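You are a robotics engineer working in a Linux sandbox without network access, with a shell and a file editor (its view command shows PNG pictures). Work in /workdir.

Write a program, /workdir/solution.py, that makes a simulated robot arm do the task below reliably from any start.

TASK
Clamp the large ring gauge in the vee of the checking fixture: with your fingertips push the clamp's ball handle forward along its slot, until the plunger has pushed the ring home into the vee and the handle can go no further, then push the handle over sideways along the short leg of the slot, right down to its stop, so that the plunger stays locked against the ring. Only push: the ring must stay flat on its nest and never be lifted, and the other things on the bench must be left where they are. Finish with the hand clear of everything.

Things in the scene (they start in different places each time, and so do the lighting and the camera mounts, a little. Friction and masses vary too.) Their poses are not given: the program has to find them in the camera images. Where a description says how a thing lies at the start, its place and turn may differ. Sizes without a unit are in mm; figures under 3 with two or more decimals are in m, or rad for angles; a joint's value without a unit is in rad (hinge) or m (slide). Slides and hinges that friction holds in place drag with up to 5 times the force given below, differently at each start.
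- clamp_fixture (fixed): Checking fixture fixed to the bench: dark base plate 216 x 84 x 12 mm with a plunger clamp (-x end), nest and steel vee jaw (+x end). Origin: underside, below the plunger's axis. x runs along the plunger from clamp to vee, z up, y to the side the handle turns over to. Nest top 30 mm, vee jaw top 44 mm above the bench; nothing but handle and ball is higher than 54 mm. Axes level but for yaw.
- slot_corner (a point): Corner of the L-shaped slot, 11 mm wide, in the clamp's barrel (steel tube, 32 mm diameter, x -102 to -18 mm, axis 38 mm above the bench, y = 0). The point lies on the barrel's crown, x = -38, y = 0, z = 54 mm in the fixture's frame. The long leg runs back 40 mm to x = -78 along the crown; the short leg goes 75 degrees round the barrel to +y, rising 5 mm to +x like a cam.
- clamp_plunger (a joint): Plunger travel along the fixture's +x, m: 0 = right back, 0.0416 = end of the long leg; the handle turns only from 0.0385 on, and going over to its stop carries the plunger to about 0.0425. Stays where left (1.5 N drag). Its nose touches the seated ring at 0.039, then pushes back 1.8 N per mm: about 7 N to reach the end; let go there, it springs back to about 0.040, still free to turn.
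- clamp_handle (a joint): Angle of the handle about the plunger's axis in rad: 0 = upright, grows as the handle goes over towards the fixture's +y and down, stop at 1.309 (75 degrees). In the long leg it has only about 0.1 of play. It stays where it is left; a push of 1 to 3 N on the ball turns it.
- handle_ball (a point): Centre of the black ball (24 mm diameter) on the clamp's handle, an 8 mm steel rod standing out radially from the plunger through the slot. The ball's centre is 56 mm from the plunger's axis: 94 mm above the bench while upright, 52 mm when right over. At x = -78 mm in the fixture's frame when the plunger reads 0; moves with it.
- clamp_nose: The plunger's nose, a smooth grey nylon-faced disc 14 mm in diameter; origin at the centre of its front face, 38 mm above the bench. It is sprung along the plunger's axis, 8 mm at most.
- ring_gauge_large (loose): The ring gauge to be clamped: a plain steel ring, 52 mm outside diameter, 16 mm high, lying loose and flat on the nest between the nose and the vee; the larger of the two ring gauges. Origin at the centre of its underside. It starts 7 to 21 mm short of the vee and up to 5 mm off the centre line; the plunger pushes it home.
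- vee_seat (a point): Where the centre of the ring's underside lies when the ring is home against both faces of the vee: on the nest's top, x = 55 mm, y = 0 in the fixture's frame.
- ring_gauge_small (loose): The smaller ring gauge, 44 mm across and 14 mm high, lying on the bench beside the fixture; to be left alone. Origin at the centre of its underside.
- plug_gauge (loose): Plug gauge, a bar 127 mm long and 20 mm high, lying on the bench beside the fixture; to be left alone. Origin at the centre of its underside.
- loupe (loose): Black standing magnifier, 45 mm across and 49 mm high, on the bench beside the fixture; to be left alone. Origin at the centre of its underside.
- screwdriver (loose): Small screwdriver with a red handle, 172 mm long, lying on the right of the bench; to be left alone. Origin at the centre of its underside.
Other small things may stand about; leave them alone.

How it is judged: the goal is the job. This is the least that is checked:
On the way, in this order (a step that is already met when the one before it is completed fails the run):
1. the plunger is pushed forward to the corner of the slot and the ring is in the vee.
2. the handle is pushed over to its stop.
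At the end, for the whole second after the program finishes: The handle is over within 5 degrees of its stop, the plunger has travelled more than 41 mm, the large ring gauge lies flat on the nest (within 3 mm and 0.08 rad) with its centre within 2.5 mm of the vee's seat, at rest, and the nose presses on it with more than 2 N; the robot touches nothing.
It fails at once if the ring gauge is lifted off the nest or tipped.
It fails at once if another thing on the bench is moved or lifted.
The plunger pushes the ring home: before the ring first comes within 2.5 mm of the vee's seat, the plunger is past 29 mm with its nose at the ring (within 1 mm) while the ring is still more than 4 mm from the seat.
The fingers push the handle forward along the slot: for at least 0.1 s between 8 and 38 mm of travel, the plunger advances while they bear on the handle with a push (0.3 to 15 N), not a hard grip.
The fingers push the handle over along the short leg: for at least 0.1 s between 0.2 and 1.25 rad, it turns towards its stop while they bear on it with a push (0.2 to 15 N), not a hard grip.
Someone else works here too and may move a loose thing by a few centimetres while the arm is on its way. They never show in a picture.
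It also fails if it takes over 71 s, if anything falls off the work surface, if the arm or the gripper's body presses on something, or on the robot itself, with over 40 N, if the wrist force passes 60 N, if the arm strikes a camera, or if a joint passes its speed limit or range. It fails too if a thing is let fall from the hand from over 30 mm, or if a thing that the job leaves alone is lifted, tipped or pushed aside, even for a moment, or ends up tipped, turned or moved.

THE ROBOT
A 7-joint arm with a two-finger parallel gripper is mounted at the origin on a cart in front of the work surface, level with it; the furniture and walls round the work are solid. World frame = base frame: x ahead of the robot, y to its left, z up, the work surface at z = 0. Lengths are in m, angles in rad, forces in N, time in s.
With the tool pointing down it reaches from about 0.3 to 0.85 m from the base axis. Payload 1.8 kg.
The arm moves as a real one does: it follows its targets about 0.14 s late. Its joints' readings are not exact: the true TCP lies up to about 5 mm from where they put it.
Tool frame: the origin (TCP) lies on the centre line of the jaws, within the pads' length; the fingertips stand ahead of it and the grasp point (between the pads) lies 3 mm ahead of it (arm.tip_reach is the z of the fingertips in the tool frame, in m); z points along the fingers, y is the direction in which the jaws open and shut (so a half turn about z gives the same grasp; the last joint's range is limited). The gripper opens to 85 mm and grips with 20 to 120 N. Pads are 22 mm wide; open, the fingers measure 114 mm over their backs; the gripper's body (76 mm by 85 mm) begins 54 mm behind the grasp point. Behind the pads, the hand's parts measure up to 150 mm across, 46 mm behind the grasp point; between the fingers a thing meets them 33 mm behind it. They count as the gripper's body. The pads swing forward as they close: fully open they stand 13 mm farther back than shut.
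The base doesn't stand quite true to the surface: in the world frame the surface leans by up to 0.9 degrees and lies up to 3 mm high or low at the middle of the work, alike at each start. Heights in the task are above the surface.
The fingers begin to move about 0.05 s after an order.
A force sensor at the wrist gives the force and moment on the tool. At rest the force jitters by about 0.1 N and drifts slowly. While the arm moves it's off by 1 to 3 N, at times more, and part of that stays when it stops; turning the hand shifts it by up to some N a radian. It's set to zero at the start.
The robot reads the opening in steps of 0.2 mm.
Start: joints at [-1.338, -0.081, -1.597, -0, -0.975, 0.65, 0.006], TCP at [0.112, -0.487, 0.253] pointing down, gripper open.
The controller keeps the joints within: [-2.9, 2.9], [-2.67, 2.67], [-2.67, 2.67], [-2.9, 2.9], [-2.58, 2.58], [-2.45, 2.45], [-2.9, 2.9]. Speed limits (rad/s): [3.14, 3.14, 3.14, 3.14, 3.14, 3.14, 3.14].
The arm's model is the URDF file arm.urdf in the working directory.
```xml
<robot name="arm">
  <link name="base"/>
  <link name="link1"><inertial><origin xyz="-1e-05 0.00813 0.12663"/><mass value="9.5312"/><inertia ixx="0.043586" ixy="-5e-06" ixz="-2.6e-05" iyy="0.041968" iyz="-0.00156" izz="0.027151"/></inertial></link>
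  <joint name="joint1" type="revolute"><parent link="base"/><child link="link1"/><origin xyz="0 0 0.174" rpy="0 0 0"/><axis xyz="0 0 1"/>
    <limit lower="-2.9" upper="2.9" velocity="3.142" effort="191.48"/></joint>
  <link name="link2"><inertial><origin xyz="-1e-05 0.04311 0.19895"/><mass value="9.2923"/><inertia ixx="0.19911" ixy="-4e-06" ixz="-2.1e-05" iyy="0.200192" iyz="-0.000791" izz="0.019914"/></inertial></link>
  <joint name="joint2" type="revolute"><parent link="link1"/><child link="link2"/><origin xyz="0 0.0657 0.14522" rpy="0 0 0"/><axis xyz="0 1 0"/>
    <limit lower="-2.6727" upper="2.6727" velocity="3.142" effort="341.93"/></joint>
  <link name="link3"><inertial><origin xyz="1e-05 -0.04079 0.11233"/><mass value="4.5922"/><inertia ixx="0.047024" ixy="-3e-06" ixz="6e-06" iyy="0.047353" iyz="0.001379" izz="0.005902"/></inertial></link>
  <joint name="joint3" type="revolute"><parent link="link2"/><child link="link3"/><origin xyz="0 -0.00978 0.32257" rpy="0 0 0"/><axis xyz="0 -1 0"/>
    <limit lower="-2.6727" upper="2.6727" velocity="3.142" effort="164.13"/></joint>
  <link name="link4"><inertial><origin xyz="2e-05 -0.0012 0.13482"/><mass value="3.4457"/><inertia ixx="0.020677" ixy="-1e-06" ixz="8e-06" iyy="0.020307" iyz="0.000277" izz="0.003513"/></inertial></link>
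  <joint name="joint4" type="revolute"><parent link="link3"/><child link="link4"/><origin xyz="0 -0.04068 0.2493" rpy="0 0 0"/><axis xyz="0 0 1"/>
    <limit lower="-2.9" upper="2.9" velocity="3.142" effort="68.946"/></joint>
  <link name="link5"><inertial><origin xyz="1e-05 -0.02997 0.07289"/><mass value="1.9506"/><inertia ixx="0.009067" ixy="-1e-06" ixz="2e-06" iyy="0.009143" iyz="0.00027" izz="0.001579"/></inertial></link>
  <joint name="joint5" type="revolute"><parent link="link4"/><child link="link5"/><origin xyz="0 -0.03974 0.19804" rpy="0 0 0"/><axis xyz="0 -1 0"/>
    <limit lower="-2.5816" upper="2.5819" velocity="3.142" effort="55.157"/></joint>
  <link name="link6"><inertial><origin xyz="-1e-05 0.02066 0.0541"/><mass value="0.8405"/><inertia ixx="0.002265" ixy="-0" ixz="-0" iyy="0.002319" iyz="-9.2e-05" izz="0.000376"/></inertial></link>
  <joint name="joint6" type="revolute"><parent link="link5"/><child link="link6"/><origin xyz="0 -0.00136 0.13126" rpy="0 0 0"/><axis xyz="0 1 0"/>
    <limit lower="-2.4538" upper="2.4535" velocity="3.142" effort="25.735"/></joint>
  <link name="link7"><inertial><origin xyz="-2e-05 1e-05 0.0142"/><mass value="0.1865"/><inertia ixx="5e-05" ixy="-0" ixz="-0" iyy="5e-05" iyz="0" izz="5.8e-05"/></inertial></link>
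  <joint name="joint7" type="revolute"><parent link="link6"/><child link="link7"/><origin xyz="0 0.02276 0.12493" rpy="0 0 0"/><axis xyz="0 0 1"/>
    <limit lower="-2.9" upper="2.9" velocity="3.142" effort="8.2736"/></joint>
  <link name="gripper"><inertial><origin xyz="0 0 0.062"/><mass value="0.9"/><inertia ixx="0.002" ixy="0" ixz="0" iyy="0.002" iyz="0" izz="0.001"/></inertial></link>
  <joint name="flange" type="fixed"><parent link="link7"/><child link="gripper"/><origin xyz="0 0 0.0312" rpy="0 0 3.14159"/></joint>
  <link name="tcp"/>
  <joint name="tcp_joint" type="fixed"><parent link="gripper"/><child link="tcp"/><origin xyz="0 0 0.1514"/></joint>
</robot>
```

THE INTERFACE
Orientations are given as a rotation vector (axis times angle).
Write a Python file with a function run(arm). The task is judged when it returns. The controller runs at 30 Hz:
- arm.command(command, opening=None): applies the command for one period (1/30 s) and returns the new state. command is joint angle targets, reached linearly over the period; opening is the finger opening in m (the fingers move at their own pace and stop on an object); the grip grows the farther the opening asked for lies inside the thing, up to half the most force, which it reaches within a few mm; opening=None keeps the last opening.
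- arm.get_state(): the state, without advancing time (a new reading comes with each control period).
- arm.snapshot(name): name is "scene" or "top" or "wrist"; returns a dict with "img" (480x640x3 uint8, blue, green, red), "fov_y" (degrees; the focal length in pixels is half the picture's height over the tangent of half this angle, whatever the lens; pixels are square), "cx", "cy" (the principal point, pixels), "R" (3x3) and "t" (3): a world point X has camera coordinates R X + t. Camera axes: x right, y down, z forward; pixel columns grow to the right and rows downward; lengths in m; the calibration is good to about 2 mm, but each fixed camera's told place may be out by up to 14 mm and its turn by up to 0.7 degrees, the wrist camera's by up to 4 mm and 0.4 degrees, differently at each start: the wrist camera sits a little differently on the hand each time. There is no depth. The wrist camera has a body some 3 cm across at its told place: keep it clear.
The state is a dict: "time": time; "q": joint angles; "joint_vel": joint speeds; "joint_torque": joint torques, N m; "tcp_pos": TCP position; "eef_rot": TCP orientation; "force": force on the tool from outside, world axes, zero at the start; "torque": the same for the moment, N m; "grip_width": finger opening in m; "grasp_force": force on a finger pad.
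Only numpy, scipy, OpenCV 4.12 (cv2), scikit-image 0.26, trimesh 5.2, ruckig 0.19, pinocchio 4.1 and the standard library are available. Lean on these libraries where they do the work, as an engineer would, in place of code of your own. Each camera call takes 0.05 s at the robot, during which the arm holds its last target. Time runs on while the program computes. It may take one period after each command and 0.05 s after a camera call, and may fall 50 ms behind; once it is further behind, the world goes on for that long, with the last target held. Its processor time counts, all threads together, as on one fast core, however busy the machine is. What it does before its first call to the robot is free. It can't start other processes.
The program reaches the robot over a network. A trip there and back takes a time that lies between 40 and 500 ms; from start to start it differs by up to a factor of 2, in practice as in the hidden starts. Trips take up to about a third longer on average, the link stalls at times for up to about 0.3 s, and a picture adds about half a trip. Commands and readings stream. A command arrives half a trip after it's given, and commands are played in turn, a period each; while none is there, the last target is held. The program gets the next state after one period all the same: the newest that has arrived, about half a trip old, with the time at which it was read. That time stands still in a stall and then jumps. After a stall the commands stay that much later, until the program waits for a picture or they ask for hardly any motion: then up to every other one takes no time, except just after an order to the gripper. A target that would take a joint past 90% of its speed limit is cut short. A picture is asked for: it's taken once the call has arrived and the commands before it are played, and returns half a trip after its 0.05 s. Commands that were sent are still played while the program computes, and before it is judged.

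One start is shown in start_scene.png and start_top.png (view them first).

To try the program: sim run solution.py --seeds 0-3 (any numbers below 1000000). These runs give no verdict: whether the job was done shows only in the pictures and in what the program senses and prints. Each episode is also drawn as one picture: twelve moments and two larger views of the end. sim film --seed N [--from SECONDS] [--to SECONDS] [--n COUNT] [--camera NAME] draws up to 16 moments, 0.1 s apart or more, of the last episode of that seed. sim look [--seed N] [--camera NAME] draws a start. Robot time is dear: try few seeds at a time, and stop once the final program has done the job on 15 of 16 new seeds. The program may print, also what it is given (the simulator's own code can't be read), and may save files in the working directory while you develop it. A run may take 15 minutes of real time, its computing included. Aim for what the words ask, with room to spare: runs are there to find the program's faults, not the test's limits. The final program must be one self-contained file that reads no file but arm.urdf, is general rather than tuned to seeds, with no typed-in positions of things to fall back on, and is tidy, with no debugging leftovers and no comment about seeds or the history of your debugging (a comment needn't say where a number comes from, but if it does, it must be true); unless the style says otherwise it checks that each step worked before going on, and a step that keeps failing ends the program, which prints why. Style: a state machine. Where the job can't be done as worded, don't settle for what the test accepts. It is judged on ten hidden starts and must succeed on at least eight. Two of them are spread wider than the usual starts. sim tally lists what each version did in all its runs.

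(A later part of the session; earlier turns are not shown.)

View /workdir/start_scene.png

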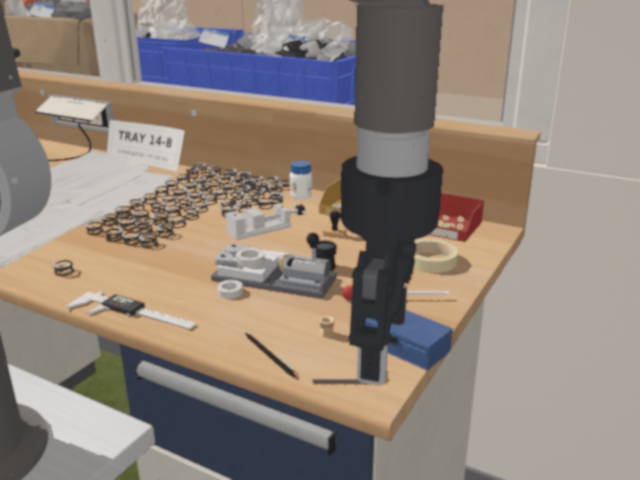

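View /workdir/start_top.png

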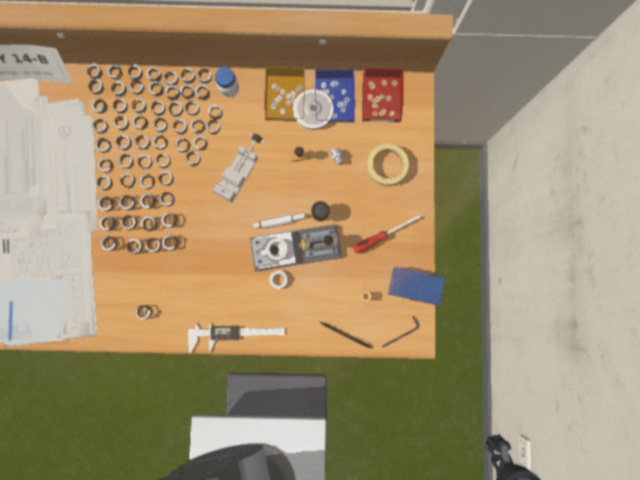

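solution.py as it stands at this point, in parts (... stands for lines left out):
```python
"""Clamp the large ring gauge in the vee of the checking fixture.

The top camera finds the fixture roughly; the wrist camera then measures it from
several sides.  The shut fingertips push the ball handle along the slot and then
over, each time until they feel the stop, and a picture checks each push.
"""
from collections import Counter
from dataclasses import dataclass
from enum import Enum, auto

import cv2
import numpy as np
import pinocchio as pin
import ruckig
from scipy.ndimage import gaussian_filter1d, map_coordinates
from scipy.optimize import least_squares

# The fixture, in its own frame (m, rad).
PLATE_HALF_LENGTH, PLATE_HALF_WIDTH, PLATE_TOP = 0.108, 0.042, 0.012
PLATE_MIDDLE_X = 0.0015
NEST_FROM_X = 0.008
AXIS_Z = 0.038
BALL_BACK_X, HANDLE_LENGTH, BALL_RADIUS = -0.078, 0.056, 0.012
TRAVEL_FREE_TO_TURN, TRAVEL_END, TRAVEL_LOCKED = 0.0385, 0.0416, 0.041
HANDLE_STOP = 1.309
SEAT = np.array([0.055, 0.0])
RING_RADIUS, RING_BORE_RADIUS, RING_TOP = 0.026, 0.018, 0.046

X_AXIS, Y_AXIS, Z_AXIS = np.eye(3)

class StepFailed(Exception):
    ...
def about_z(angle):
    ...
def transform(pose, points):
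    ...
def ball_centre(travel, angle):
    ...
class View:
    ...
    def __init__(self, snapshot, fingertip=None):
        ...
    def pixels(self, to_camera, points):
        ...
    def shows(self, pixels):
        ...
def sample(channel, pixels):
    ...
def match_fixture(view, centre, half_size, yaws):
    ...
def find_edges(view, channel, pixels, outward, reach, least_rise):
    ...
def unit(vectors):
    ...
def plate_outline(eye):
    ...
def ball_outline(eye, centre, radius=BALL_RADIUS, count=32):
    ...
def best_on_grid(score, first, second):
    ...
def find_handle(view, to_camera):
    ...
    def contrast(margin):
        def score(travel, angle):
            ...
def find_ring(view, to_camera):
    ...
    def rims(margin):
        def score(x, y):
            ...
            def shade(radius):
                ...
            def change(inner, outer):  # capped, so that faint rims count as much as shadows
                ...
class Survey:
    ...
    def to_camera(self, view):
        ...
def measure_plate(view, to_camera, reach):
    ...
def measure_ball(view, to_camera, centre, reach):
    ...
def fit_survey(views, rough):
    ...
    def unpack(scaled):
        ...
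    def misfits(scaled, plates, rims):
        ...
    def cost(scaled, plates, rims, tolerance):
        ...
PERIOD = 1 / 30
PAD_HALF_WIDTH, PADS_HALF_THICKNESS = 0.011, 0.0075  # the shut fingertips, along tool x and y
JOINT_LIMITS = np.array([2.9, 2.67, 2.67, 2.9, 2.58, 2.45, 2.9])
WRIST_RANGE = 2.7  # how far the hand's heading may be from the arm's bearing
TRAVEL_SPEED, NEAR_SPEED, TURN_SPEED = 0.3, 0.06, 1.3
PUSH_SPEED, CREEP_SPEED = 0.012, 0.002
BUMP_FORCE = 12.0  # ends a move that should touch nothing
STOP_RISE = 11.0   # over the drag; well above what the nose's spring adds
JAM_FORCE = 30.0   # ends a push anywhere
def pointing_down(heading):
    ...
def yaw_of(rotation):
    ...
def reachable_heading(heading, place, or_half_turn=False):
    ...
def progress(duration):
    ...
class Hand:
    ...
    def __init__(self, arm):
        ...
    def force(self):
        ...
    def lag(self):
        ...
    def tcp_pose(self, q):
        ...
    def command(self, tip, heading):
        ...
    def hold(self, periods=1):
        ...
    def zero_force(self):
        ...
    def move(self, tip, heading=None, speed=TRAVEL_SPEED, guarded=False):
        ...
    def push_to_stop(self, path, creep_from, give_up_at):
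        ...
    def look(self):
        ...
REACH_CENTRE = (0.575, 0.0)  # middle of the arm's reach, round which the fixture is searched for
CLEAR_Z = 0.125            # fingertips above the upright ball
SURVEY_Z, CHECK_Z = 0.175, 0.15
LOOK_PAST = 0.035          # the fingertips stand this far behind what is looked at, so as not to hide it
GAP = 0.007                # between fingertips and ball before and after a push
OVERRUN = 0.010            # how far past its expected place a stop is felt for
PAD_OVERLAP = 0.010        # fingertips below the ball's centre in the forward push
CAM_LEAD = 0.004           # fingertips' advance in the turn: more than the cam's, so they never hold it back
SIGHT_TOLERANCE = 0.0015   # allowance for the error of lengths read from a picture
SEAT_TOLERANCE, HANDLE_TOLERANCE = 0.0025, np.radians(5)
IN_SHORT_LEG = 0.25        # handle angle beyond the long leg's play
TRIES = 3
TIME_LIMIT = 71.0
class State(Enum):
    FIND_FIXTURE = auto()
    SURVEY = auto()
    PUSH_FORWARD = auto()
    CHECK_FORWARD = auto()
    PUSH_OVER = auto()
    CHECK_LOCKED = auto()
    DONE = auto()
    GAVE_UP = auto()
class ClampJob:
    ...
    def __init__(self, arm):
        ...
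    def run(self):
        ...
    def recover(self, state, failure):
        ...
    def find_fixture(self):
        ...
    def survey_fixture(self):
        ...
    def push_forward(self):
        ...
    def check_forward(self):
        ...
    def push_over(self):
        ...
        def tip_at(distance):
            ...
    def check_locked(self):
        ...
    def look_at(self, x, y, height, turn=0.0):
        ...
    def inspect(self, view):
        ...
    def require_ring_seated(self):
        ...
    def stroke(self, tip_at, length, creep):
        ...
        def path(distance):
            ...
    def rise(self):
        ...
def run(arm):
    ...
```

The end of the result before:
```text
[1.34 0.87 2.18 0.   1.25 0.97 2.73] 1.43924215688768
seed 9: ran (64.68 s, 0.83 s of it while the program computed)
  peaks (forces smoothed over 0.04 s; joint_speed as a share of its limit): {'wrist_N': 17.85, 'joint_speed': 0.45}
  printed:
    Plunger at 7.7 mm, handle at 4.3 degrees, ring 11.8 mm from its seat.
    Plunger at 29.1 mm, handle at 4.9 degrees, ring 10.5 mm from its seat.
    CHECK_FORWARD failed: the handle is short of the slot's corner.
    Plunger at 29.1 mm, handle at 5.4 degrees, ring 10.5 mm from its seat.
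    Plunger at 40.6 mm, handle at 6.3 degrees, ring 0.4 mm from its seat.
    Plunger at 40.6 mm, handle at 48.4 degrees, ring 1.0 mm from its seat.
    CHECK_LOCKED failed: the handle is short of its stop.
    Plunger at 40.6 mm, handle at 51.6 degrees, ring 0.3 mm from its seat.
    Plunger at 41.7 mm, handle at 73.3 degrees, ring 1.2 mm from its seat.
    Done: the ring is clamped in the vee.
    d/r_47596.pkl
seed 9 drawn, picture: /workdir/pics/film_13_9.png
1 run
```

```bash
cd /workdir; sed -i 's/^several sides\. /two sides. /; s/TRAVEL_FREE_TO_TURN, TRAVEL_END, TRAVEL_LOCKED = 0.0385, 0.0416, 0.041/TRAVEL_FREE_TO_TURN, TRAVEL_END = 0.0385, 0.0416\nTRAVEL_LOCKED = 0.041  # the least that counts as locked/' solution.py; cat solution.py; python -m pyflakes solution.py
```

```bash
cd /workdir; sim run solution.py --seeds 100-107
```

```text
"""Clamp the large ring gauge in the vee of the checking fixture.

The top camera finds the fixture roughly; the wrist camera then measures it from
two sides.  The shut fingertips push the ball handle along the slot and then
over, each time until they feel the stop, and a picture checks each push.
"""
from collections import Counter
from dataclasses import dataclass
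from enum import Enum, auto

import cv2
import numpy as np
import pinocchio as pin
import ruckig
from scipy.ndimage import gaussian_filter1d, map_coordinates
from scipy.optimize import least_squares

# The fixture, in its own frame (m, rad).
PLATE_HALF_LENGTH, PLATE_HALF_WIDTH, PLATE_TOP = 0.108, 0.042, 0.012
PLATE_MIDDLE_X = 0.0015
NEST_FROM_X = 0.008
AXIS_Z = 0.038
BALL_BACK_X, HANDLE_LENGTH, BALL_RADIUS = -0.078, 0.056, 0.012
TRAVEL_FREE_TO_TURN, TRAVEL_END = 0.0385, 0.0416
TRAVEL_LOCKED = 0.041  # the least that counts as locked
HANDLE_STOP = 1.309
SEAT = np.array([0.055, 0.0])
RING_RADIUS, RING_BORE_RADIUS, RING_TOP = 0.026, 0.018, 0.046

X_AXIS, Y_AXIS, Z_AXIS = np.eye(3)


class StepFailed(Exception):
    """A step did not do what it should; the message says why."""


def about_z(angle):
    return pin.exp3(angle * Z_AXIS)


def transform(pose, points):
    return np.asarray(points) @ pose.rotation.T + pose.translation


def ball_centre(travel, angle):
    """The ball's centre in the fixture's frame; takes arrays too."""
    return np.stack(np.broadcast_arrays(BALL_BACK_X + travel, HANDLE_LENGTH * np.sin(angle),
                                        AXIS_Z + HANDLE_LENGTH * np.cos(angle)), axis=-1)


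# ---------------------------------------------------------------- vision

class View:
    """A picture and its camera.  Rows from `hidden_from` down may show the fingers."""

    def __init__(self, snapshot, fingertip=None):
        self.image = snapshot["img"].astype(np.float32)
        self.focal = len(self.image) / 2 / np.tan(np.radians(snapshot["fov_y"]) / 2)
        self.centre = np.array([snapshot["cx"], snapshot["cy"]])
        self.from_world = pin.SE3(np.array(snapshot["R"]), np.array(snapshot["t"]))
        self.hidden_from = len(self.image) - 1
        if fingertip is not None:
            self.hidden_from = self.pixels(self.from_world, fingertip)[1] - 10
        self.warmth = self.image[..., 2] - self.image[..., 0]
        self.shade = np.log(cv2.GaussianBlur(self.image.mean(axis=2), (0, 0), 0.7) + 12)

    def pixels(self, to_camera, points):
        seen = transform(to_camera, points)
        return seen[..., :2] / seen[..., 2:] * self.focal + self.centre

    def shows(self, pixels):
        u, v = pixels[..., 0], pixels[..., 1]
        return (u >= 0) & (u <= self.image.shape[1] - 1) & (v >= 0) & (v <= self.hidden_from)


def sample(channel, pixels):
    return map_coordinates(channel, [pixels[..., 1], pixels[..., 0]], order=1, mode="nearest")


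def match_fixture(view, centre, half_size, yaws):
    """Best rough pose of the fixture and its score (0 to 1), from a plan view of the bench.

    The pattern is a grey rectangle, dark at the clamp and light at the nest, on wood.
    """
    cell, reach = 0.003, 44
    steps = np.arange(-half_size, half_size, cell)
    ground = np.dstack([*np.meshgrid(centre[0] + steps, centre[1] + steps),
                        np.full((len(steps),) * 2, 1.5 * PLATE_TOP)])
    pixels = view.pixels(view.from_world, ground).astype(np.float32)
    plan = cv2.remap(view.image, pixels, None, cv2.INTER_LINEAR)
    shown = view.shows(pixels)
    value = plan.max(axis=2)
    wood = np.clip(((plan[..., 2] - plan[..., 0]) / (value + 10) - 0.15) / 0.15, 0, 1) * shown
    grey = np.clip((0.35 - np.ptp(plan, axis=2) / (value + 30)) / 0.15, 0, 1) * shown
    light = grey * np.clip((value - 90) / 70, 0, 1)
    dark = grey - light

    dx, dy = np.meshgrid(*[np.arange(-reach, reach + 1) * cell] * 2)
    best = (-1.0, None)
    for yaw in yaws:
        along, across = dx * np.cos(yaw) + dy * np.sin(yaw), dy * np.cos(yaw) - dx * np.sin(yaw)
        outside = np.maximum(abs(along) - PLATE_HALF_LENGTH, abs(across) - PLATE_HALF_WIDTH)
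        parts = ((dark, (outside < 0) & (along < NEST_FROM_X)),
                 (light, (outside < 0) & (along > NEST_FROM_X)),
                 (wood, (outside > 0) & (outside < 0.012)))
        scores = sum(cv2.filter2D(layer, -1, (mask / mask.sum()).astype(np.float32),
                                  borderType=cv2.BORDER_CONSTANT) for layer, mask in parts) / len(parts)
        _, score, _, (column, row) = cv2.minMaxLoc(scores)
        if score > best[0]:
            best = (score, pin.SE3(about_z(yaw), ground[row, column] * [1, 1, 0]))
    return best


def find_edges(view, channel, pixels, outward, reach, least_rise):
    """Steepest rise of `channel` within `reach` pixels of each pixel, and whether it is real."""
    step = 0.25
    offsets = np.arange(-reach, reach + step, step)
    profiles = sample(channel, pixels[:, None] + offsets[:, None] * outward[:, None])
    rise = gaussian_filter1d(profiles, 0.8 / step, axis=1, order=1, mode="nearest") / step
    peak = rise.argmax(axis=1)
    edges = pixels + offsets[peak, None] * outward
    return edges, (rise.max(axis=1) > least_rise) & (peak > 0) & (peak < len(offsets) - 1) & view.shows(edges)


def unit(vectors):
    return vectors / np.linalg.norm(vectors, axis=-1, keepdims=True)


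def plate_outline(eye):
    """Points of the plate's outline that show against the bench from `eye`, and outward normals."""
    points, normals = [], []
    for side in (-1, 1):
        for x in np.linspace(0.004 - PLATE_HALF_LENGTH, 0.0, 22):
            points.append([x, side * PLATE_HALF_WIDTH, 0.0])
            normals.append(side * Y_AXIS)
        for y in np.linspace(0.022, PLATE_HALF_WIDTH - 0.003, 8):
            points.append([-PLATE_HALF_LENGTH, side * y, 0.0])
            normals.append(-X_AXIS)
        if side * eye[1] > PLATE_HALF_WIDTH - 0.004:  # the nest leaves this side's far corner in view
            for x in np.linspace(NEST_FROM_X, PLATE_HALF_LENGTH - 0.004, 12):
                points.append([x, side * PLATE_HALF_WIDTH, 0.0])
                normals.append(side * Y_AXIS)
            for y in np.linspace(PLATE_HALF_WIDTH - 0.005, PLATE_HALF_WIDTH - 0.002, 6):
                points.append([PLATE_HALF_LENGTH, side * y, 0.0])
                normals.append(X_AXIS)
    points, normals = np.array(points) + PLATE_MIDDLE_X * X_AXIS, np.array(normals)
    points[np.sum((eye - points) * normals, axis=1) < 0, 2] = PLATE_TOP
    return points, normals


def ball_outline(eye, centre, radius=BALL_RADIUS, count=32):
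    """Points round the ball (or several balls) as seen from `eye`."""
    sight = unit(centre - eye)
    first = unit(np.cross(sight, X_AXIS))[..., None, :]
    second = np.cross(sight[..., None, :], first)
    turn = np.linspace(0, 2 * np.pi, count, endpoint=False)[:, None]
    return centre[..., None, :] + radius * (np.cos(turn) * first + np.sin(turn) * second)


def best_on_grid(score, first, second):
    """The pair of values for which `score` is highest, and that score."""
    grid = np.meshgrid(first, second)
    scores = score(*grid)
    index = np.unravel_index(scores.argmax(), scores.shape)
    return np.array([grid[0][index], grid[1][index]]), scores[index]


def find_handle(view, to_camera):
    """Plunger travel and handle angle at which the black ball best fits the picture."""
    eye = to_camera.inverse().translation

    def contrast(margin):
        def score(travel, angle):
            centre = ball_centre(travel, angle)
            core, inside, outside = (sample(view.shade, view.pixels(to_camera, ball_outline(eye, centre, radius)))
                                     for radius in (BALL_RADIUS / 2, BALL_RADIUS - margin, BALL_RADIUS + margin))
            return np.minimum(outside - np.maximum(inside, core), 0.8).mean(axis=-1)
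        return score

    rough, _ = best_on_grid(contrast(0.002), np.arange(-0.01, 0.052, 0.002), np.arange(-0.25, 1.5, 0.035))
    fine = np.linspace(-1, 1, 17)
    found, score = best_on_grid(contrast(0.0007), rough[0] + 0.0025 * fine, rough[1] + 0.08 * fine)
    if score < 0.2:
        raise StepFailed("the handle's ball is not to be seen")
    return found


def find_ring(view, to_camera):
    """Centre (x, y) of the large ring on the nest, from the two rims of its top face."""
    turn = np.linspace(0, 2 * np.pi, 48, endpoint=False)
    circle = np.stack([np.cos(turn), np.sin(turn), 0 * turn], axis=1)

    def rims(margin):
        def score(x, y):
            centre = np.stack([x, y, np.full_like(x, RING_TOP)], axis=-1)[..., None, :]

            def shade(radius):
                return sample(view.shade, view.pixels(to_camera, centre + radius * circle))

            def change(inner, outer):  # capped, so that faint rims count as much as shadows
                return np.minimum(abs(shade(outer) - shade(inner)) / 0.1, 1.0).mean(axis=-1)

            at_rims = sum(change(radius - margin, radius + margin) for radius in (RING_RADIUS, RING_BORE_RADIUS))
            return at_rims / 2 - change(RING_BORE_RADIUS + 2 * margin, RING_RADIUS - 2 * margin)
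        return score

    rough, score = best_on_grid(rims(0.001), np.arange(0.015, 0.066, 0.001), np.arange(-0.021, 0.022, 0.001))
    if score < 0.2:
        raise StepFailed("the large ring is not to be seen on the nest")
    fine = np.linspace(-0.0015, 0.0015, 13)
    return best_on_grid(rims(0.0007), rough[0] + fine, rough[1] + fine)[0]


@dataclass
class Survey:
    """The fixture's pose, and the correction to the wrist camera's told pose."""
    fixture: pin.SE3
    mount: pin.SE3

    def to_camera(self, view):
        return self.mount * view.from_world * self.fixture


def measure_plate(view, to_camera, reach):
    """Points of the plate's outline, the pixels at which their edges show, and the edges' normals."""
    points, normals = plate_outline(to_camera.inverse().translation)
    pixels = view.pixels(to_camera, points)
    along = view.pixels(to_camera, points + 0.001 * np.cross(normals, Z_AXIS)) - pixels
    outward = unit(along[:, ::-1] * [1, -1])
    edges, found = find_edges(view, view.warmth, pixels, outward, reach, 6.0)
    return points[found], edges[found], outward[found]


def measure_ball(view, to_camera, centre, reach):
    """Sight lines that graze the ball, in the camera's frame."""
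    pixels = view.pixels(to_camera, ball_outline(to_camera.inverse().translation, centre))
    rim, found = find_edges(view, view.shade, pixels, unit(pixels - pixels.mean(axis=0)), reach, 0.1)
    return unit(np.c_[(rim[found] - view.centre) / view.focal, np.ones(found.sum())])


def fit_survey(views, rough):
    """Fit the fixture and the camera's mount to the plate's and the ball's outlines.

    The views differ by turns about the upright hand's axis, which bring out all of the
    mount's error but the part along that axis; that part is left at zero.
    """
    level = np.stack([X_AXIS, unit(np.cross(views[0].from_world.rotation @ Z_AXIS, X_AXIS))])
    # The unknowns, each in units of how far it is likely to be out.
    spread = np.r_[0.03, 0.03, 0.008,    # fixture: shift
                   0.012, 0.012, 0.1,    # fixture: turn
                   0.003, 0.003,         # mount: level shift
                   0.004, 0.004, 0.004,  # mount: turn
                   0.05, 1.0]            # plunger travel, handle angle

    def unpack(scaled):
        p = scaled * spread
        return (Survey(rough * pin.SE3(pin.exp3(p[3:6]), p[:3]), pin.SE3(pin.exp3(p[8:11]), p[6:8] @ level)),
                ball_centre(*p[11:]))

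    def misfits(scaled, plates, rims):
        survey, ball = unpack(scaled)
        pixels = [np.sum((view.pixels(survey.to_camera(view), points) - edges) * outward, axis=1)
                  for view, (points, edges, outward) in zip(views, plates)]
        for view, rays in zip(views, rims):
            centre = transform(survey.to_camera(view), ball)
            miss = np.linalg.norm(np.cross(rays, centre), axis=1) - BALL_RADIUS
            pixels.append(miss * view.focal / centre[2])
        return np.concatenate(pixels)

    def cost(scaled, plates, rims, tolerance):
        """Cauchy loss on the picture misfits, plain squares on the unknowns."""
        misfit = misfits(scaled, plates, rims)
        return np.r_[np.sign(misfit) * tolerance * np.sqrt(np.log1p((misfit / tolerance) ** 2)), scaled]

    scaled, rims = np.zeros(len(spread)), []
    for reach, tolerance, with_ball in ((16, 4.0, False), (8, 1.5, False), (4, 1.0, True)):
        survey, _ = unpack(scaled)
        plates = [measure_plate(view, survey.to_camera(view), reach) for view in views]
        if with_ball:
            handle = find_handle(views[-1], survey.to_camera(views[-1]))
            scaled[11:] = handle / spread[11:]
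            rims = [measure_ball(view, survey.to_camera(view), ball_centre(*handle), reach) for view in views]
        scaled = least_squares(cost, scaled, args=(plates, rims, tolerance), ftol=1e-4, max_nfev=20).x
    if np.sum(abs(misfits(scaled, plates, rims)) < 1.5) < 55 * len(views):
        raise StepFailed("the wrist pictures do not fit the fixture's shape")
    return unpack(scaled)[0]


# ---------------------------------------------------------------- motion

PERIOD = 1 / 30
PAD_HALF_WIDTH, PADS_HALF_THICKNESS = 0.011, 0.0075  # the shut fingertips, along tool x and y
JOINT_LIMITS = np.array([2.9, 2.67, 2.67, 2.9, 2.58, 2.45, 2.9])
WRIST_RANGE = 2.7  # how far the hand's heading may be from the arm's bearing
TRAVEL_SPEED, NEAR_SPEED, TURN_SPEED = 0.3, 0.06, 1.3
PUSH_SPEED, CREEP_SPEED = 0.012, 0.002
BUMP_FORCE = 12.0  # ends a move that should touch nothing
STOP_RISE = 11.0   # over the drag; well above what the nose's spring adds
JAM_FORCE = 30.0   # ends a push anywhere


def pointing_down(heading):
    """Tool rotation with the fingers down and the wrist camera towards `heading`."""
    return about_z(heading) @ np.diag([1.0, -1.0, -1.0])


def yaw_of(rotation):
    return np.arctan2(rotation[1, 0], rotation[0, 0])


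def reachable_heading(heading, place, or_half_turn=False):
    """The nearest heading that the wrist can take at `place`, or else the opposite one if allowed."""
    bearing = np.arctan2(place[1], place[0])
    twist = (heading - bearing + np.pi) % (2 * np.pi) - np.pi
    if or_half_turn and abs(twist) > WRIST_RANGE:
        twist -= np.copysign(np.pi, twist)
    return bearing + np.clip(twist, -WRIST_RANGE, WRIST_RANGE)


def progress(duration):
    """Smooth progress from 0 to 1, one value per period, at no more than 1 / `duration` a second."""
    goal = ruckig.InputParameter(1)
    goal.current_position, goal.target_position = [0.0], [1.0]
    goal.max_velocity, goal.max_acceleration, goal.max_jerk = ([rate / duration] for rate in (1.0, 3.0, 20.0))
    trajectory = ruckig.Trajectory(1)
    ruckig.Ruckig(1).calculate(goal, trajectory)
    times = np.linspace(0, trajectory.duration, int(trajectory.duration / PERIOD) + 2)[1:]
    return [trajectory.at_time(t)[0][0] for t in times]


class Hand:
    """Moves the middle of the shut, upright fingertips, feels with them and takes wrist pictures."""

    def __init__(self, arm):
        self.arm = arm
        self.model = pin.buildModelFromUrdf("arm.urdf")
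        self.data = self.model.createData()
        self.frame = self.model.getFrameId("tcp")
        self.state = arm.get_state()
        self.q = np.array(self.state["q"])
        self.force_zero = np.zeros(3)
        tcp = self.tcp_pose(self.q)
        self.heading = yaw_of(tcp.rotation)
        self.tip = tcp.translation - arm.tip_reach * Z_AXIS

    @property
    def force(self):
        return self.state["force"] - self.force_zero

    @property
    def lag(self):
        """From the latest reading of the fingertips to their target."""
        return self.tip + self.arm.tip_reach * Z_AXIS - self.state["tcp_pos"]

    def tcp_pose(self, q):
        pin.framesForwardKinematics(self.model, self.data, q)
        return self.data.oMf[self.frame].copy()

    def command(self, tip, heading):
        """Send the fingertips to a pose close to the last one, for one period."""
        position, rotation = tip + self.arm.tip_reach * Z_AXIS, pointing_down(heading)
        q = self.q.copy()
        for _ in range(10):
            tcp = self.tcp_pose(q)
            error = np.r_[position - tcp.translation, pin.log3(rotation @ tcp.rotation.T)]
            if np.abs(error).max() < 1e-6:
                break
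            jacobian = pin.computeFrameJacobian(self.model, self.data, q, self.frame, pin.LOCAL_WORLD_ALIGNED)
            q += jacobian.T @ np.linalg.solve(jacobian @ jacobian.T + 1e-5 * np.eye(6), error)
        if np.abs(error).max() > 1e-4 or np.any(np.abs(q) > JOINT_LIMITS - 0.02):
            raise StepFailed("the arm cannot reach the pose it needs")
        self.q, self.tip, self.heading = q, tip, heading
        self.state = self.arm.command(q, 0.0)

    def hold(self, periods=1):
        for _ in range(periods):
            self.command(self.tip, self.heading)

    def zero_force(self):
        """Wait until the readings show the hand at rest at its target, and take their force as zero."""
        for _ in range(45):
            self.hold()
            if np.linalg.norm(self.lag) < 0.001 and np.abs(self.state["joint_vel"]).max() < 0.015:
                break
        self.hold(3)
        self.force_zero = np.array(self.state["force"])

    def move(self, tip, heading=None, speed=TRAVEL_SPEED, guarded=False):
        """Move in a straight line; a guarded move backs out if it meets something."""
        start, start_heading = self.tip, self.heading
        turn = 0.0 if heading is None else heading - start_heading
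        duration = max(np.linalg.norm(tip - start) / speed, abs(turn) / TURN_SPEED, 0.1)
        for s in progress(duration):
            self.command(start + s * (tip - start), start_heading + s * turn)
            if guarded and np.linalg.norm(self.force) > BUMP_FORCE:
                self.move(start, speed=speed)
                raise StepFailed("the fingers met something on the way to the handle")

    def push_to_stop(self, path, creep_from, give_up_at):
        """Push along `path` (distance -> point); returns how far the fingertips got and if they met a stop.

        A stop is a rise in force over the drag met before `creep_from`.  Readings come
        late, so from there on the hand creeps, and waits whenever they stall.  The arm
        gives under load, so the target runs some way ahead of the fingertips.
        """
        target = speed = 0.0
        drags = [0.0]
        while True:
            read_at = self.state["time"]
            self.command(path(target), self.heading)
            ahead = unit(path(target + 1e-4) - path(target))
            reached, resistance = target - self.lag @ ahead, -self.force @ ahead
            if np.linalg.norm(self.force) > JAM_FORCE:
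                return reached, True
            if target <= creep_from:
                drags.append(resistance)
            elif resistance > np.median(drags[-30:]) + STOP_RISE:
                return reached, True
            elif reached > give_up_at:
                return reached, False
            elif self.state["time"] == read_at:
                continue
            speed = min(np.clip(4.0 * (creep_from - target), CREEP_SPEED, PUSH_SPEED), speed + 0.002)
            target += speed * PERIOD

    def look(self):
        self.hold(8)
        near_corner = self.tip + PAD_HALF_WIDTH * pointing_down(self.heading)[:, 0]
        return View(self.arm.snapshot("wrist"), near_corner)


# ---------------------------------------------------------------- the job

REACH_CENTRE = (0.575, 0.0)  # middle of the arm's reach, round which the fixture is searched for
CLEAR_Z = 0.125            # fingertips above the upright ball
SURVEY_Z, CHECK_Z = 0.175, 0.15
LOOK_PAST = 0.035          # the fingertips stand this far behind what is looked at, so as not to hide it
GAP = 0.007                # between fingertips and ball before and after a push
OVERRUN = 0.010            # how far past its expected place a stop is felt for
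PAD_OVERLAP = 0.010        # fingertips below the ball's centre in the forward push
CAM_LEAD = 0.004           # fingertips' advance in the turn: more than the cam's, so they never hold it back
SIGHT_TOLERANCE = 0.0015   # allowance for the error of lengths read from a picture
SEAT_TOLERANCE, HANDLE_TOLERANCE = 0.0025, np.radians(5)
IN_SHORT_LEG = 0.25        # handle angle beyond the long leg's play
TRIES = 3
TIME_LIMIT = 71.0


class State(Enum):
    FIND_FIXTURE = auto()
    SURVEY = auto()
    PUSH_FORWARD = auto()
    CHECK_FORWARD = auto()
    PUSH_OVER = auto()
    CHECK_LOCKED = auto()
    DONE = auto()
    GAVE_UP = auto()


class ClampJob:
    """The state machine.  Each state's method returns the next state or raises StepFailed."""

    def __init__(self, arm):
        self.arm = arm
        self.hand = Hand(arm)
        self.failures = Counter()
        self.fixture = self.survey = None
        self.travel = self.angle = self.ring = None

    def run(self):
        steps = {  # each state's method, and the seconds that must be left to begin it
            State.FIND_FIXTURE: (self.find_fixture, 3),
            State.SURVEY: (self.survey_fixture, 10),
            State.PUSH_FORWARD: (self.push_forward, 20),
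            State.CHECK_FORWARD: (self.check_forward, 5),
            State.PUSH_OVER: (self.push_over, 20),
            State.CHECK_LOCKED: (self.check_locked, 5),
        }
        state = State.FIND_FIXTURE
        while state in steps:
            step, seconds = steps[state]
            if self.hand.state["time"] + seconds > TIME_LIMIT:
                print(f"Giving up: too little time is left for {state.name}.")
                return
            try:
                state = step()
            except StepFailed as failure:
                state = self.recover(state, failure)

    def recover(self, state, failure):
        """Get clear, and start again from a fresh look unless this step keeps failing."""
        print(f"{state.name} failed: {failure}.")
        self.rise()
        self.failures[state] += 1
        if self.failures[state] >= TRIES:
            print(f"Giving up: {state.name} failed {TRIES} times.")
            return State.GAVE_UP
        return State.FIND_FIXTURE if self.fixture is None else State.SURVEY

    # States

    def find_fixture(self):
        view = View(self.arm.snapshot("top"))
        score, fixture = match_fixture(view, REACH_CENTRE, 0.36, np.radians(np.arange(0, 360, 6)))
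        if score < 0.5:
            raise StepFailed("the top camera does not show the fixture")
        self.fixture = fixture
        return State.SURVEY

    def survey_fixture(self):
        height = SURVEY_Z + 0.015 * self.failures[State.SURVEY]
        side = self.look_at(-0.01, -0.02, height, turn=-np.pi / 2)
        yaws = yaw_of(self.fixture.rotation) + np.radians(np.arange(-8, 9, 2))
        score, rough = match_fixture(side, self.fixture.translation, 0.17, yaws)
        if score < 0.4:
            raise StepFailed("the wrist camera does not show the fixture")
        self.fixture = rough
        end = self.look_at(-0.05, 0.0, height)
        self.survey = fit_survey([side, end], rough)
        self.fixture = self.survey.fixture
        self.inspect(end)
        return State.PUSH_OVER if self.angle > IN_SHORT_LEG else State.PUSH_FORWARD

    def push_forward(self):
        """The sides of the pads push the ball from behind."""
        start = self.travel - GAP
        standoff = np.array([-BALL_RADIUS - PAD_HALF_WIDTH, 0.0, -PAD_OVERLAP])
        self.stroke(lambda distance: ball_centre(start + distance, self.angle) + standoff,
                    TRAVEL_END - start, creep=0.002)
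        return State.CHECK_FORWARD

    def check_forward(self):
        self.inspect(self.look_at(-0.03, 0.0, CHECK_Z))
        if self.travel < TRAVEL_FREE_TO_TURN - SIGHT_TOLERANCE:
            raise StepFailed("the handle is short of the slot's corner")
        self.require_ring_seated()
        return State.PUSH_OVER

    def push_over(self):
        """The edge of one fingertip follows the ball round, always pushing along its arc."""
        start = self.angle - GAP / HANDLE_LENGTH

        def tip_at(distance):
            angle = start + distance / HANDLE_LENGTH
            travel = self.travel + CAM_LEAD * (angle - self.angle) / HANDLE_STOP
            ahead = np.array([0.0, np.cos(angle), -np.sin(angle)])
            return ball_centre(travel, angle) - BALL_RADIUS * ahead - PADS_HALF_THICKNESS * Y_AXIS

        self.stroke(tip_at, (HANDLE_STOP - start) * HANDLE_LENGTH, creep=0.006)
        return State.CHECK_LOCKED

    def check_locked(self):
        """Look from the handle's side, where its angle shows best; this leaves the hand clear."""
        self.inspect(self.look_at(-0.02, 0.12, CHECK_Z))
        if self.angle < HANDLE_STOP - HANDLE_TOLERANCE:
            raise StepFailed("the handle is short of its stop")
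        if self.travel < TRAVEL_LOCKED - SIGHT_TOLERANCE:
            raise StepFailed("the plunger has not stayed forward")
        self.require_ring_seated()
        print("Done: the ring is clamped in the vee.")
        return State.DONE

    # Parts of states

    def look_at(self, x, y, height, turn=0.0):
        """Take a wrist picture of a place on the fixture, with the hand turned by `turn` from its x."""
        place = transform(self.fixture, [x, y, height])
        heading = reachable_heading(yaw_of(self.fixture.rotation) + turn, place)
        self.hand.move(place - LOOK_PAST * about_z(heading)[:, 0], heading)
        return self.hand.look()

    def inspect(self, view):
        to_camera = self.survey.to_camera(view)
        self.travel, self.angle = find_handle(view, to_camera)
        self.ring = find_ring(view, to_camera)
        print(f"Plunger at {1000 * self.travel:.1f} mm, handle at {np.degrees(self.angle):.1f} degrees, "
              f"ring {1000 * np.linalg.norm(self.ring - SEAT):.1f} mm from its seat.")

    def require_ring_seated(self):
        if np.linalg.norm(self.ring - SEAT) > SEAT_TOLERANCE + SIGHT_TOLERANCE:
            raise StepFailed("the ring is not home in the vee")

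    def stroke(self, tip_at, length, creep):
        """Come down at the start of a path in the fixture's frame, push to its stop, and get clear.

        The stop is expected after `length`; the last `creep` before it is taken slowly.
        """
        def path(distance):
            return transform(self.fixture, tip_at(distance))

        above = transform(self.fixture, [*tip_at(0.0)[:2], CLEAR_Z])
        self.hand.move(above, reachable_heading(yaw_of(self.fixture.rotation), above, or_half_turn=True))
        self.hand.zero_force()
        self.hand.move(path(0.0), speed=NEAR_SPEED, guarded=True)
        self.hand.zero_force()
        reached, stopped = self.hand.push_to_stop(path, length - creep, length + OVERRUN)
        self.hand.move(path(max(reached - GAP, 0.0)), speed=NEAR_SPEED / 3)
        self.rise()
        if not stopped:
            raise StepFailed("no stop was felt")

    def rise(self):
        if self.fixture is not None:
            climb = CLEAR_Z - self.fixture.actInv(self.hand.tip)[2]
            if climb > 0:
                self.hand.move(self.hand.tip + climb * Z_AXIS, speed=2 * NEAR_SPEED)


def run(arm):
    ClampJob(arm).run()
```

```text
seed 100: ran (39.31 s, 0.61 s of it while the program computed)
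  peaks (forces smoothed over 0.04 s; joint_speed as a share of its limit): {'wrist_N': 18.21, 'joint_speed': 0.44}
  printed:
    Plunger at 7.7 mm, handle at 3.7 degrees, ring 6.8 mm from its seat.
    Plunger at 40.8 mm, handle at 3.2 degrees, ring 1.0 mm from its seat.
    Plunger at 42.0 mm, handle at 73.9 degrees, ring 0.8 mm from its seat.
    Done: the ring is clamped in the vee.
seed 101: ran (43.08 s, 0.62 s of it while the program computed)
  peaks (forces smoothed over 0.04 s; joint_speed as a share of its limit): {'wrist_N': 19.94, 'joint_speed': 0.43}
  printed:
    Plunger at 7.7 mm, handle at 4.9 degrees, ring 16.6 mm from its seat.
    Plunger at 41.7 mm, handle at 4.3 degrees, ring 1.5 mm from its seat.
    Plunger at 42.7 mm, handle at 72.8 degrees, ring 1.6 mm from its seat.
    Done: the ring is clamped in the vee.
seed 102: ran (37.86 s, 0.62 s of it while the program computed)
  peaks (forces smoothed over 0.04 s; joint_speed as a share of its limit): {'wrist_N': 19.78, 'joint_speed': 0.45}
  printed:
    Plunger at 6.3 mm, handle at 3.2 degrees, ring 10.5 mm from its seat.
    Plunger at 40.8 mm, handle at 3.2 degrees, ring 1.3 mm from its seat.
    Plunger at 42.3 mm, handle at 73.6 degrees, ring 1.9 mm from its seat.
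    Done: the ring is clamped in the vee.
seed 103: ran (42.06 s, 0.61 s of it while the program computed)
  peaks (forces smoothed over 0.04 s; joint_speed as a share of its limit): {'wrist_N': 20.19, 'joint_speed': 0.43}
  printed:
    Plunger at 0.9 mm, handle at 2.6 degrees, ring 9.7 mm from its seat.
    Plunger at 41.1 mm, handle at 2.9 degrees, ring 0.6 mm from its seat.
    Plunger at 41.4 mm, handle at 73.9 degrees, ring 1.1 mm from its seat.
    Done: the ring is clamped in the vee.
seed 104: ran (37.81 s, 0.57 s of it while the program computed)
  peaks (forces smoothed over 0.04 s; joint_speed as a share of its limit): {'wrist_N': 14.94, 'joint_speed': 0.44}
  printed:
    Plunger at 8.0 mm, handle at 2.6 degrees, ring 15.9 mm from its seat.
    Plunger at 39.4 mm, handle at 1.1 degrees, ring 0.6 mm from its seat.
    Plunger at 42.0 mm, handle at 73.9 degrees, ring 1.1 mm from its seat.
    Done: the ring is clamped in the vee.
seed 105: ran (40.4 s, 0.6 s of it while the program computed)
  peaks (forces smoothed over 0.04 s; joint_speed as a share of its limit): {'wrist_N': 20.29, 'joint_speed': 0.45}
  printed:
    Plunger at 2.3 mm, handle at 1.7 degrees, ring 15.1 mm from its seat.
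    Plunger at 41.2 mm, handle at 1.1 degrees, ring 0.8 mm from its seat.
    Plunger at 42.7 mm, handle at 72.8 degrees, ring 2.0 mm from its seat.
    Done: the ring is clamped in the vee.
seed 106: ran (39.03 s, 0.6 s of it while the program computed)
  peaks (forces smoothed over 0.04 s; joint_speed as a share of its limit): {'wrist_N': 18.17, 'joint_speed': 0.44}
  printed:
    Plunger at 0.0 mm, handle at 0.3 degrees, ring 7.8 mm from its seat.
    Plunger at 41.4 mm, handle at 1.1 degrees, ring 0.5 mm from its seat.
    Plunger at 42.0 mm, handle at 73.3 degrees, ring 1.4 mm from its seat.
    Done: the ring is clamped in the vee.
seed 107: ran (38.9 s, 0.6 s of it while the program computed)
  peaks (forces smoothed over 0.04 s; joint_speed as a share of its limit): {'wrist_N': 17.42, 'joint_speed': 0.43}
  printed:
    Plunger at 6.3 mm, handle at 4.3 degrees, ring 14.4 mm from its seat.
    Plunger at 41.1 mm, handle at 6.3 degrees, ring 1.0 mm from its seat.
    Plunger at 42.4 mm, handle at 73.3 degrees, ring 1.5 mm from its seat.
    Done: the ring is clamped in the vee.
seed 100 drawn, picture: /workdir/pics/film_21_100.png
seed 101 drawn, picture: /workdir/pics/film_21_101.png
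seed 102 drawn, picture: /workdir/pics/film_21_102.png
seed 103 drawn, picture: /workdir/pics/film_21_103.png
seed 104 drawn, picture: /workdir/pics/film_21_104.png
seed 105 drawn, picture: /workdir/pics/film_21_105.png
seed 106 drawn, picture: /workdir/pics/film_21_106.png
seed 107 drawn, picture: /workdir/pics/film_21_107.png
8 run
```

```bash
cd /workdir; sim run solution.py --seeds 108-115 | grep -v drawn; sim tally; python -c "
import cv2,glob,numpy as np
I=[cv2.imread(sorted(glob.glob(f'pics/film_*_{s}.png'))[-1])[675:1010,250:600] for s in range(100,116)]
cv2.imwrite('m.png',np.vstack([np.hstack(I[i*4:i*4+4]) for i in range(4)]))"; sim film --seed 104 --from 22 --to 36 --n 12 --camera wrist
```

View /workdir/m.png

```text
seed 108: ran (37.43 s, 0.57 s of it while the program computed)
  peaks (forces smoothed over 0.04 s; joint_speed as a share of its limit): {'wrist_N': 18.18, 'joint_speed': 0.44}
  printed:
    Plunger at 2.6 mm, handle at 3.7 degrees, ring 17.2 mm from its seat.
    Plunger at 41.1 mm, handle at 3.7 degrees, ring 1.3 mm from its seat.
    Plunger at 41.4 mm, handle at 74.2 degrees, ring 0.9 mm from its seat.
    Done: the ring is clamped in the vee.
seed 109: ran (40.37 s, 0.58 s of it while the program computed)
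  peaks (forces smoothed over 0.04 s; joint_speed as a share of its limit): {'wrist_N': 19.69, 'joint_speed': 0.44}
  printed:
    Plunger at 8.3 mm, handle at 0.6 degrees, ring 12.5 mm from its seat.
    Plunger at 41.2 mm, handle at 1.1 degrees, ring 1.4 mm from its seat.
    Plunger at 41.7 mm, handle at 74.2 degrees, ring 0.8 mm from its seat.
    Done: the ring is clamped in the vee.
seed 110: ran (41.96 s, 0.59 s of it while the program computed)
  peaks (forces smoothed over 0.04 s; joint_speed as a share of its limit): {'wrist_N': 19.52, 'joint_speed': 0.44}
  printed:
    Plunger at 2.0 mm, handle at 3.7 degrees, ring 17.7 mm from its seat.
    Plunger at 40.3 mm, handle at 3.2 degrees, ring 1.3 mm from its seat.
    Plunger at 41.4 mm, handle at 73.3 degrees, ring 1.6 mm from its seat.
    Done: the ring is clamped in the vee.
seed 111: ran (39.73 s, 0.61 s of it while the program computed)
  peaks (forces smoothed over 0.04 s; joint_speed as a share of its limit): {'wrist_N': 18.49, 'joint_speed': 0.43}
  printed:
    Plunger at 8.3 mm, handle at 4.3 degrees, ring 10.1 mm from its seat.
    Plunger at 41.7 mm, handle at 4.9 degrees, ring 1.1 mm from its seat.
    Plunger at 42.6 mm, handle at 73.1 degrees, ring 1.8 mm from its seat.
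    Done: the ring is clamped in the vee.
seed 112: ran (42.21 s, 0.67 s of it while the program computed)
  peaks (forces smoothed over 0.04 s; joint_speed as a share of its limit): {'wrist_N': 20.63, 'joint_speed': 0.45}
  printed:
    Plunger at 0.9 mm, handle at 0.3 degrees, ring 19.0 mm from its seat.
    Plunger at 41.4 mm, handle at 2.3 degrees, ring 1.6 mm from its seat.
    Plunger at 42.4 mm, handle at 73.9 degrees, ring 1.3 mm from its seat.
    Done: the ring is clamped in the vee.
seed 113: ran (39.08 s, 0.64 s of it while the program computed)
  peaks (forces smoothed over 0.04 s; joint_speed as a share of its limit): {'wrist_N': 18.18, 'joint_speed': 0.44}
  printed:
    Plunger at 1.7 mm, handle at 1.1 degrees, ring 15.0 mm from its seat.
    Plunger at 41.4 mm, handle at 2.3 degrees, ring 1.0 mm from its seat.
    Plunger at 42.4 mm, handle at 72.8 degrees, ring 2.0 mm from its seat.
    Done: the ring is clamped in the vee.
seed 114: ran (39.17 s, 0.58 s of it while the program computed)
  peaks (forces smoothed over 0.04 s; joint_speed as a share of its limit): {'wrist_N': 16.7, 'joint_speed': 0.43}
  printed:
    Plunger at 0.8 mm, handle at 2.6 degrees, ring 12.4 mm from its seat.
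    Plunger at 40.3 mm, handle at 4.3 degrees, ring 0.9 mm from its seat.
    Plunger at 41.7 mm, handle at 73.3 degrees, ring 1.6 mm from its seat.
    Done: the ring is clamped in the vee.
seed 115: ran (37.18 s, 0.57 s of it while the program computed)
  peaks (forces smoothed over 0.04 s; joint_speed as a share of its limit): {'wrist_N': 16.81, 'joint_speed': 0.44}
  printed:
    Plunger at 8.0 mm, handle at 0.6 degrees, ring 20.8 mm from its seat.
    Plunger at 40.8 mm, handle at 1.7 degrees, ring 1.0 mm from its seat.
    Plunger at 42.0 mm, handle at 72.8 degrees, ring 1.4 mm from its seat.
    Done: the ring is clamped in the vee.
8 run
version 1, probe.py: 1 runs, on seeds 0; peak wrist force 0 N, highest fall 0 mm, largest shift of a thing to be left alone 0 mm
version 2, probe2.py: 1 runs, on seeds 0; peak wrist force 1 N, highest fall 0 mm, largest shift of a thing to be left alone 0 mm
version 3, dev.py: 1 runs, on seeds 0; peak wrist force 11 N, highest fall 0 mm, largest shift of a thing to be left alone 0 mm
version 4, dev.py: 1 runs, on seeds 0; peak wrist force 18 N, highest fall 0 mm, largest shift of a thing to be left alone 0 mm
version 5, dev_zero.py: 1 runs, on seeds 1; peak wrist force 22 N, highest fall 0 mm, largest shift of a thing to be left alone 0 mm
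version 6, dev.py: 3 runs, on seeds 2-4; peak wrist force 20 N, highest fall 0 mm, largest shift of a thing to be left alone 0 mm
version 7, dev.py: 4 runs, on seeds 5-8; peak wrist force 20 N, highest fall 0 mm, largest shift of a thing to be left alone 0 mm
version 8, dev_fault.py: 1 runs, on seeds 9; peak wrist force 18 N, highest fall 0 mm, largest shift of a thing to be left alone 0 mm
version 9, solution.py as it stands: 16 runs, on seeds 100-115; peak wrist force 21 N, highest fall 0 mm, largest shift of a thing to be left alone 0 mm
picture: /workdir/pics/part_0_104.png
```

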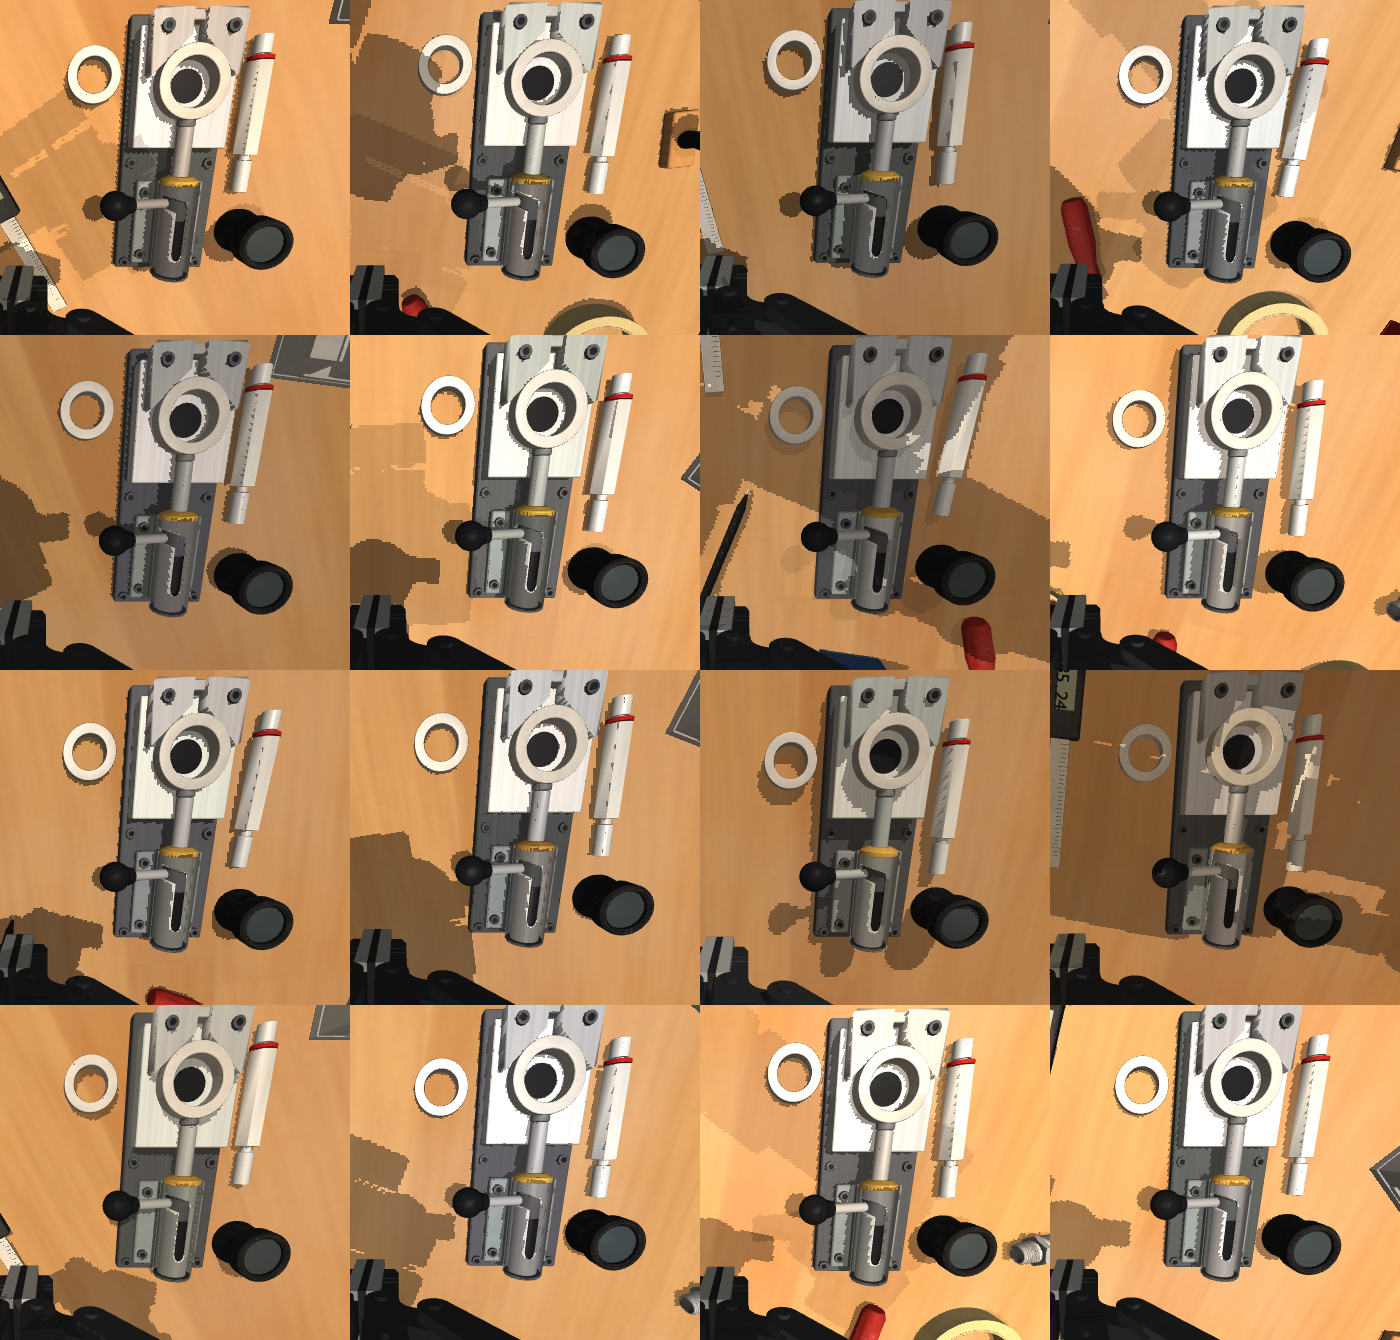

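View /workdir/pics/part_0_104.png

```bash
cd /workdir; rm -rf d dev*.py hook.py wrap.py part?.py probe*.py t?.py lg.py m.png m2.png __pycache__; ls
```

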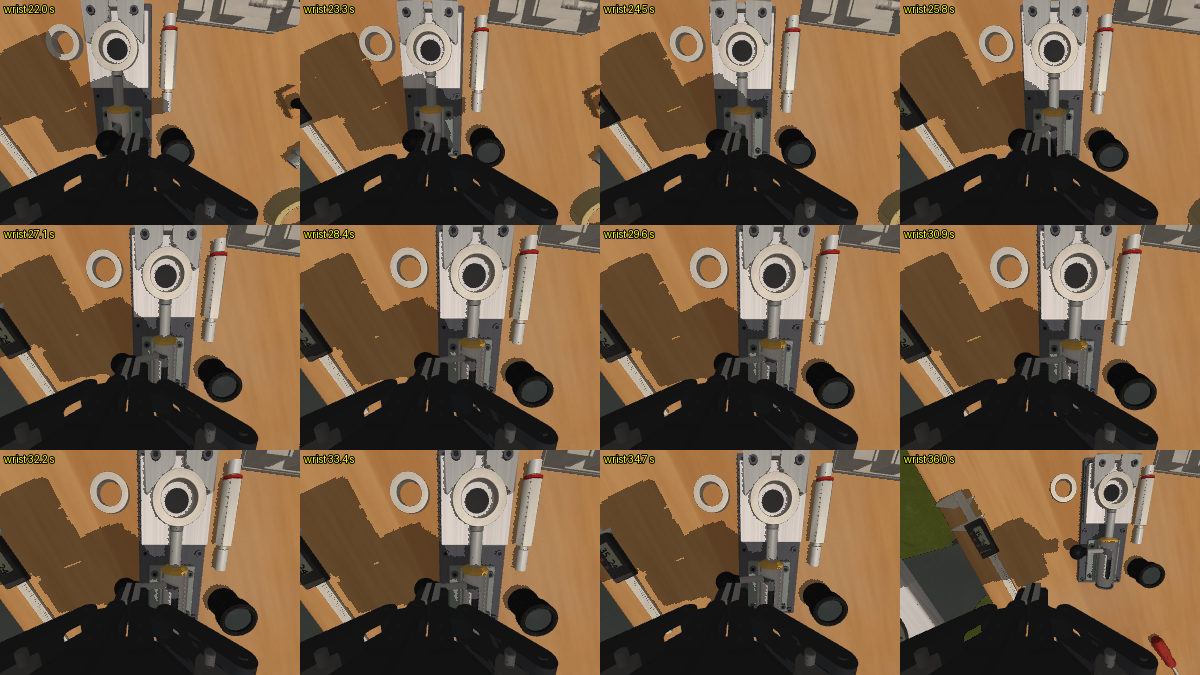

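```text
arm.urdf
pics
solution.py
start_scene.png
start_top.png
```

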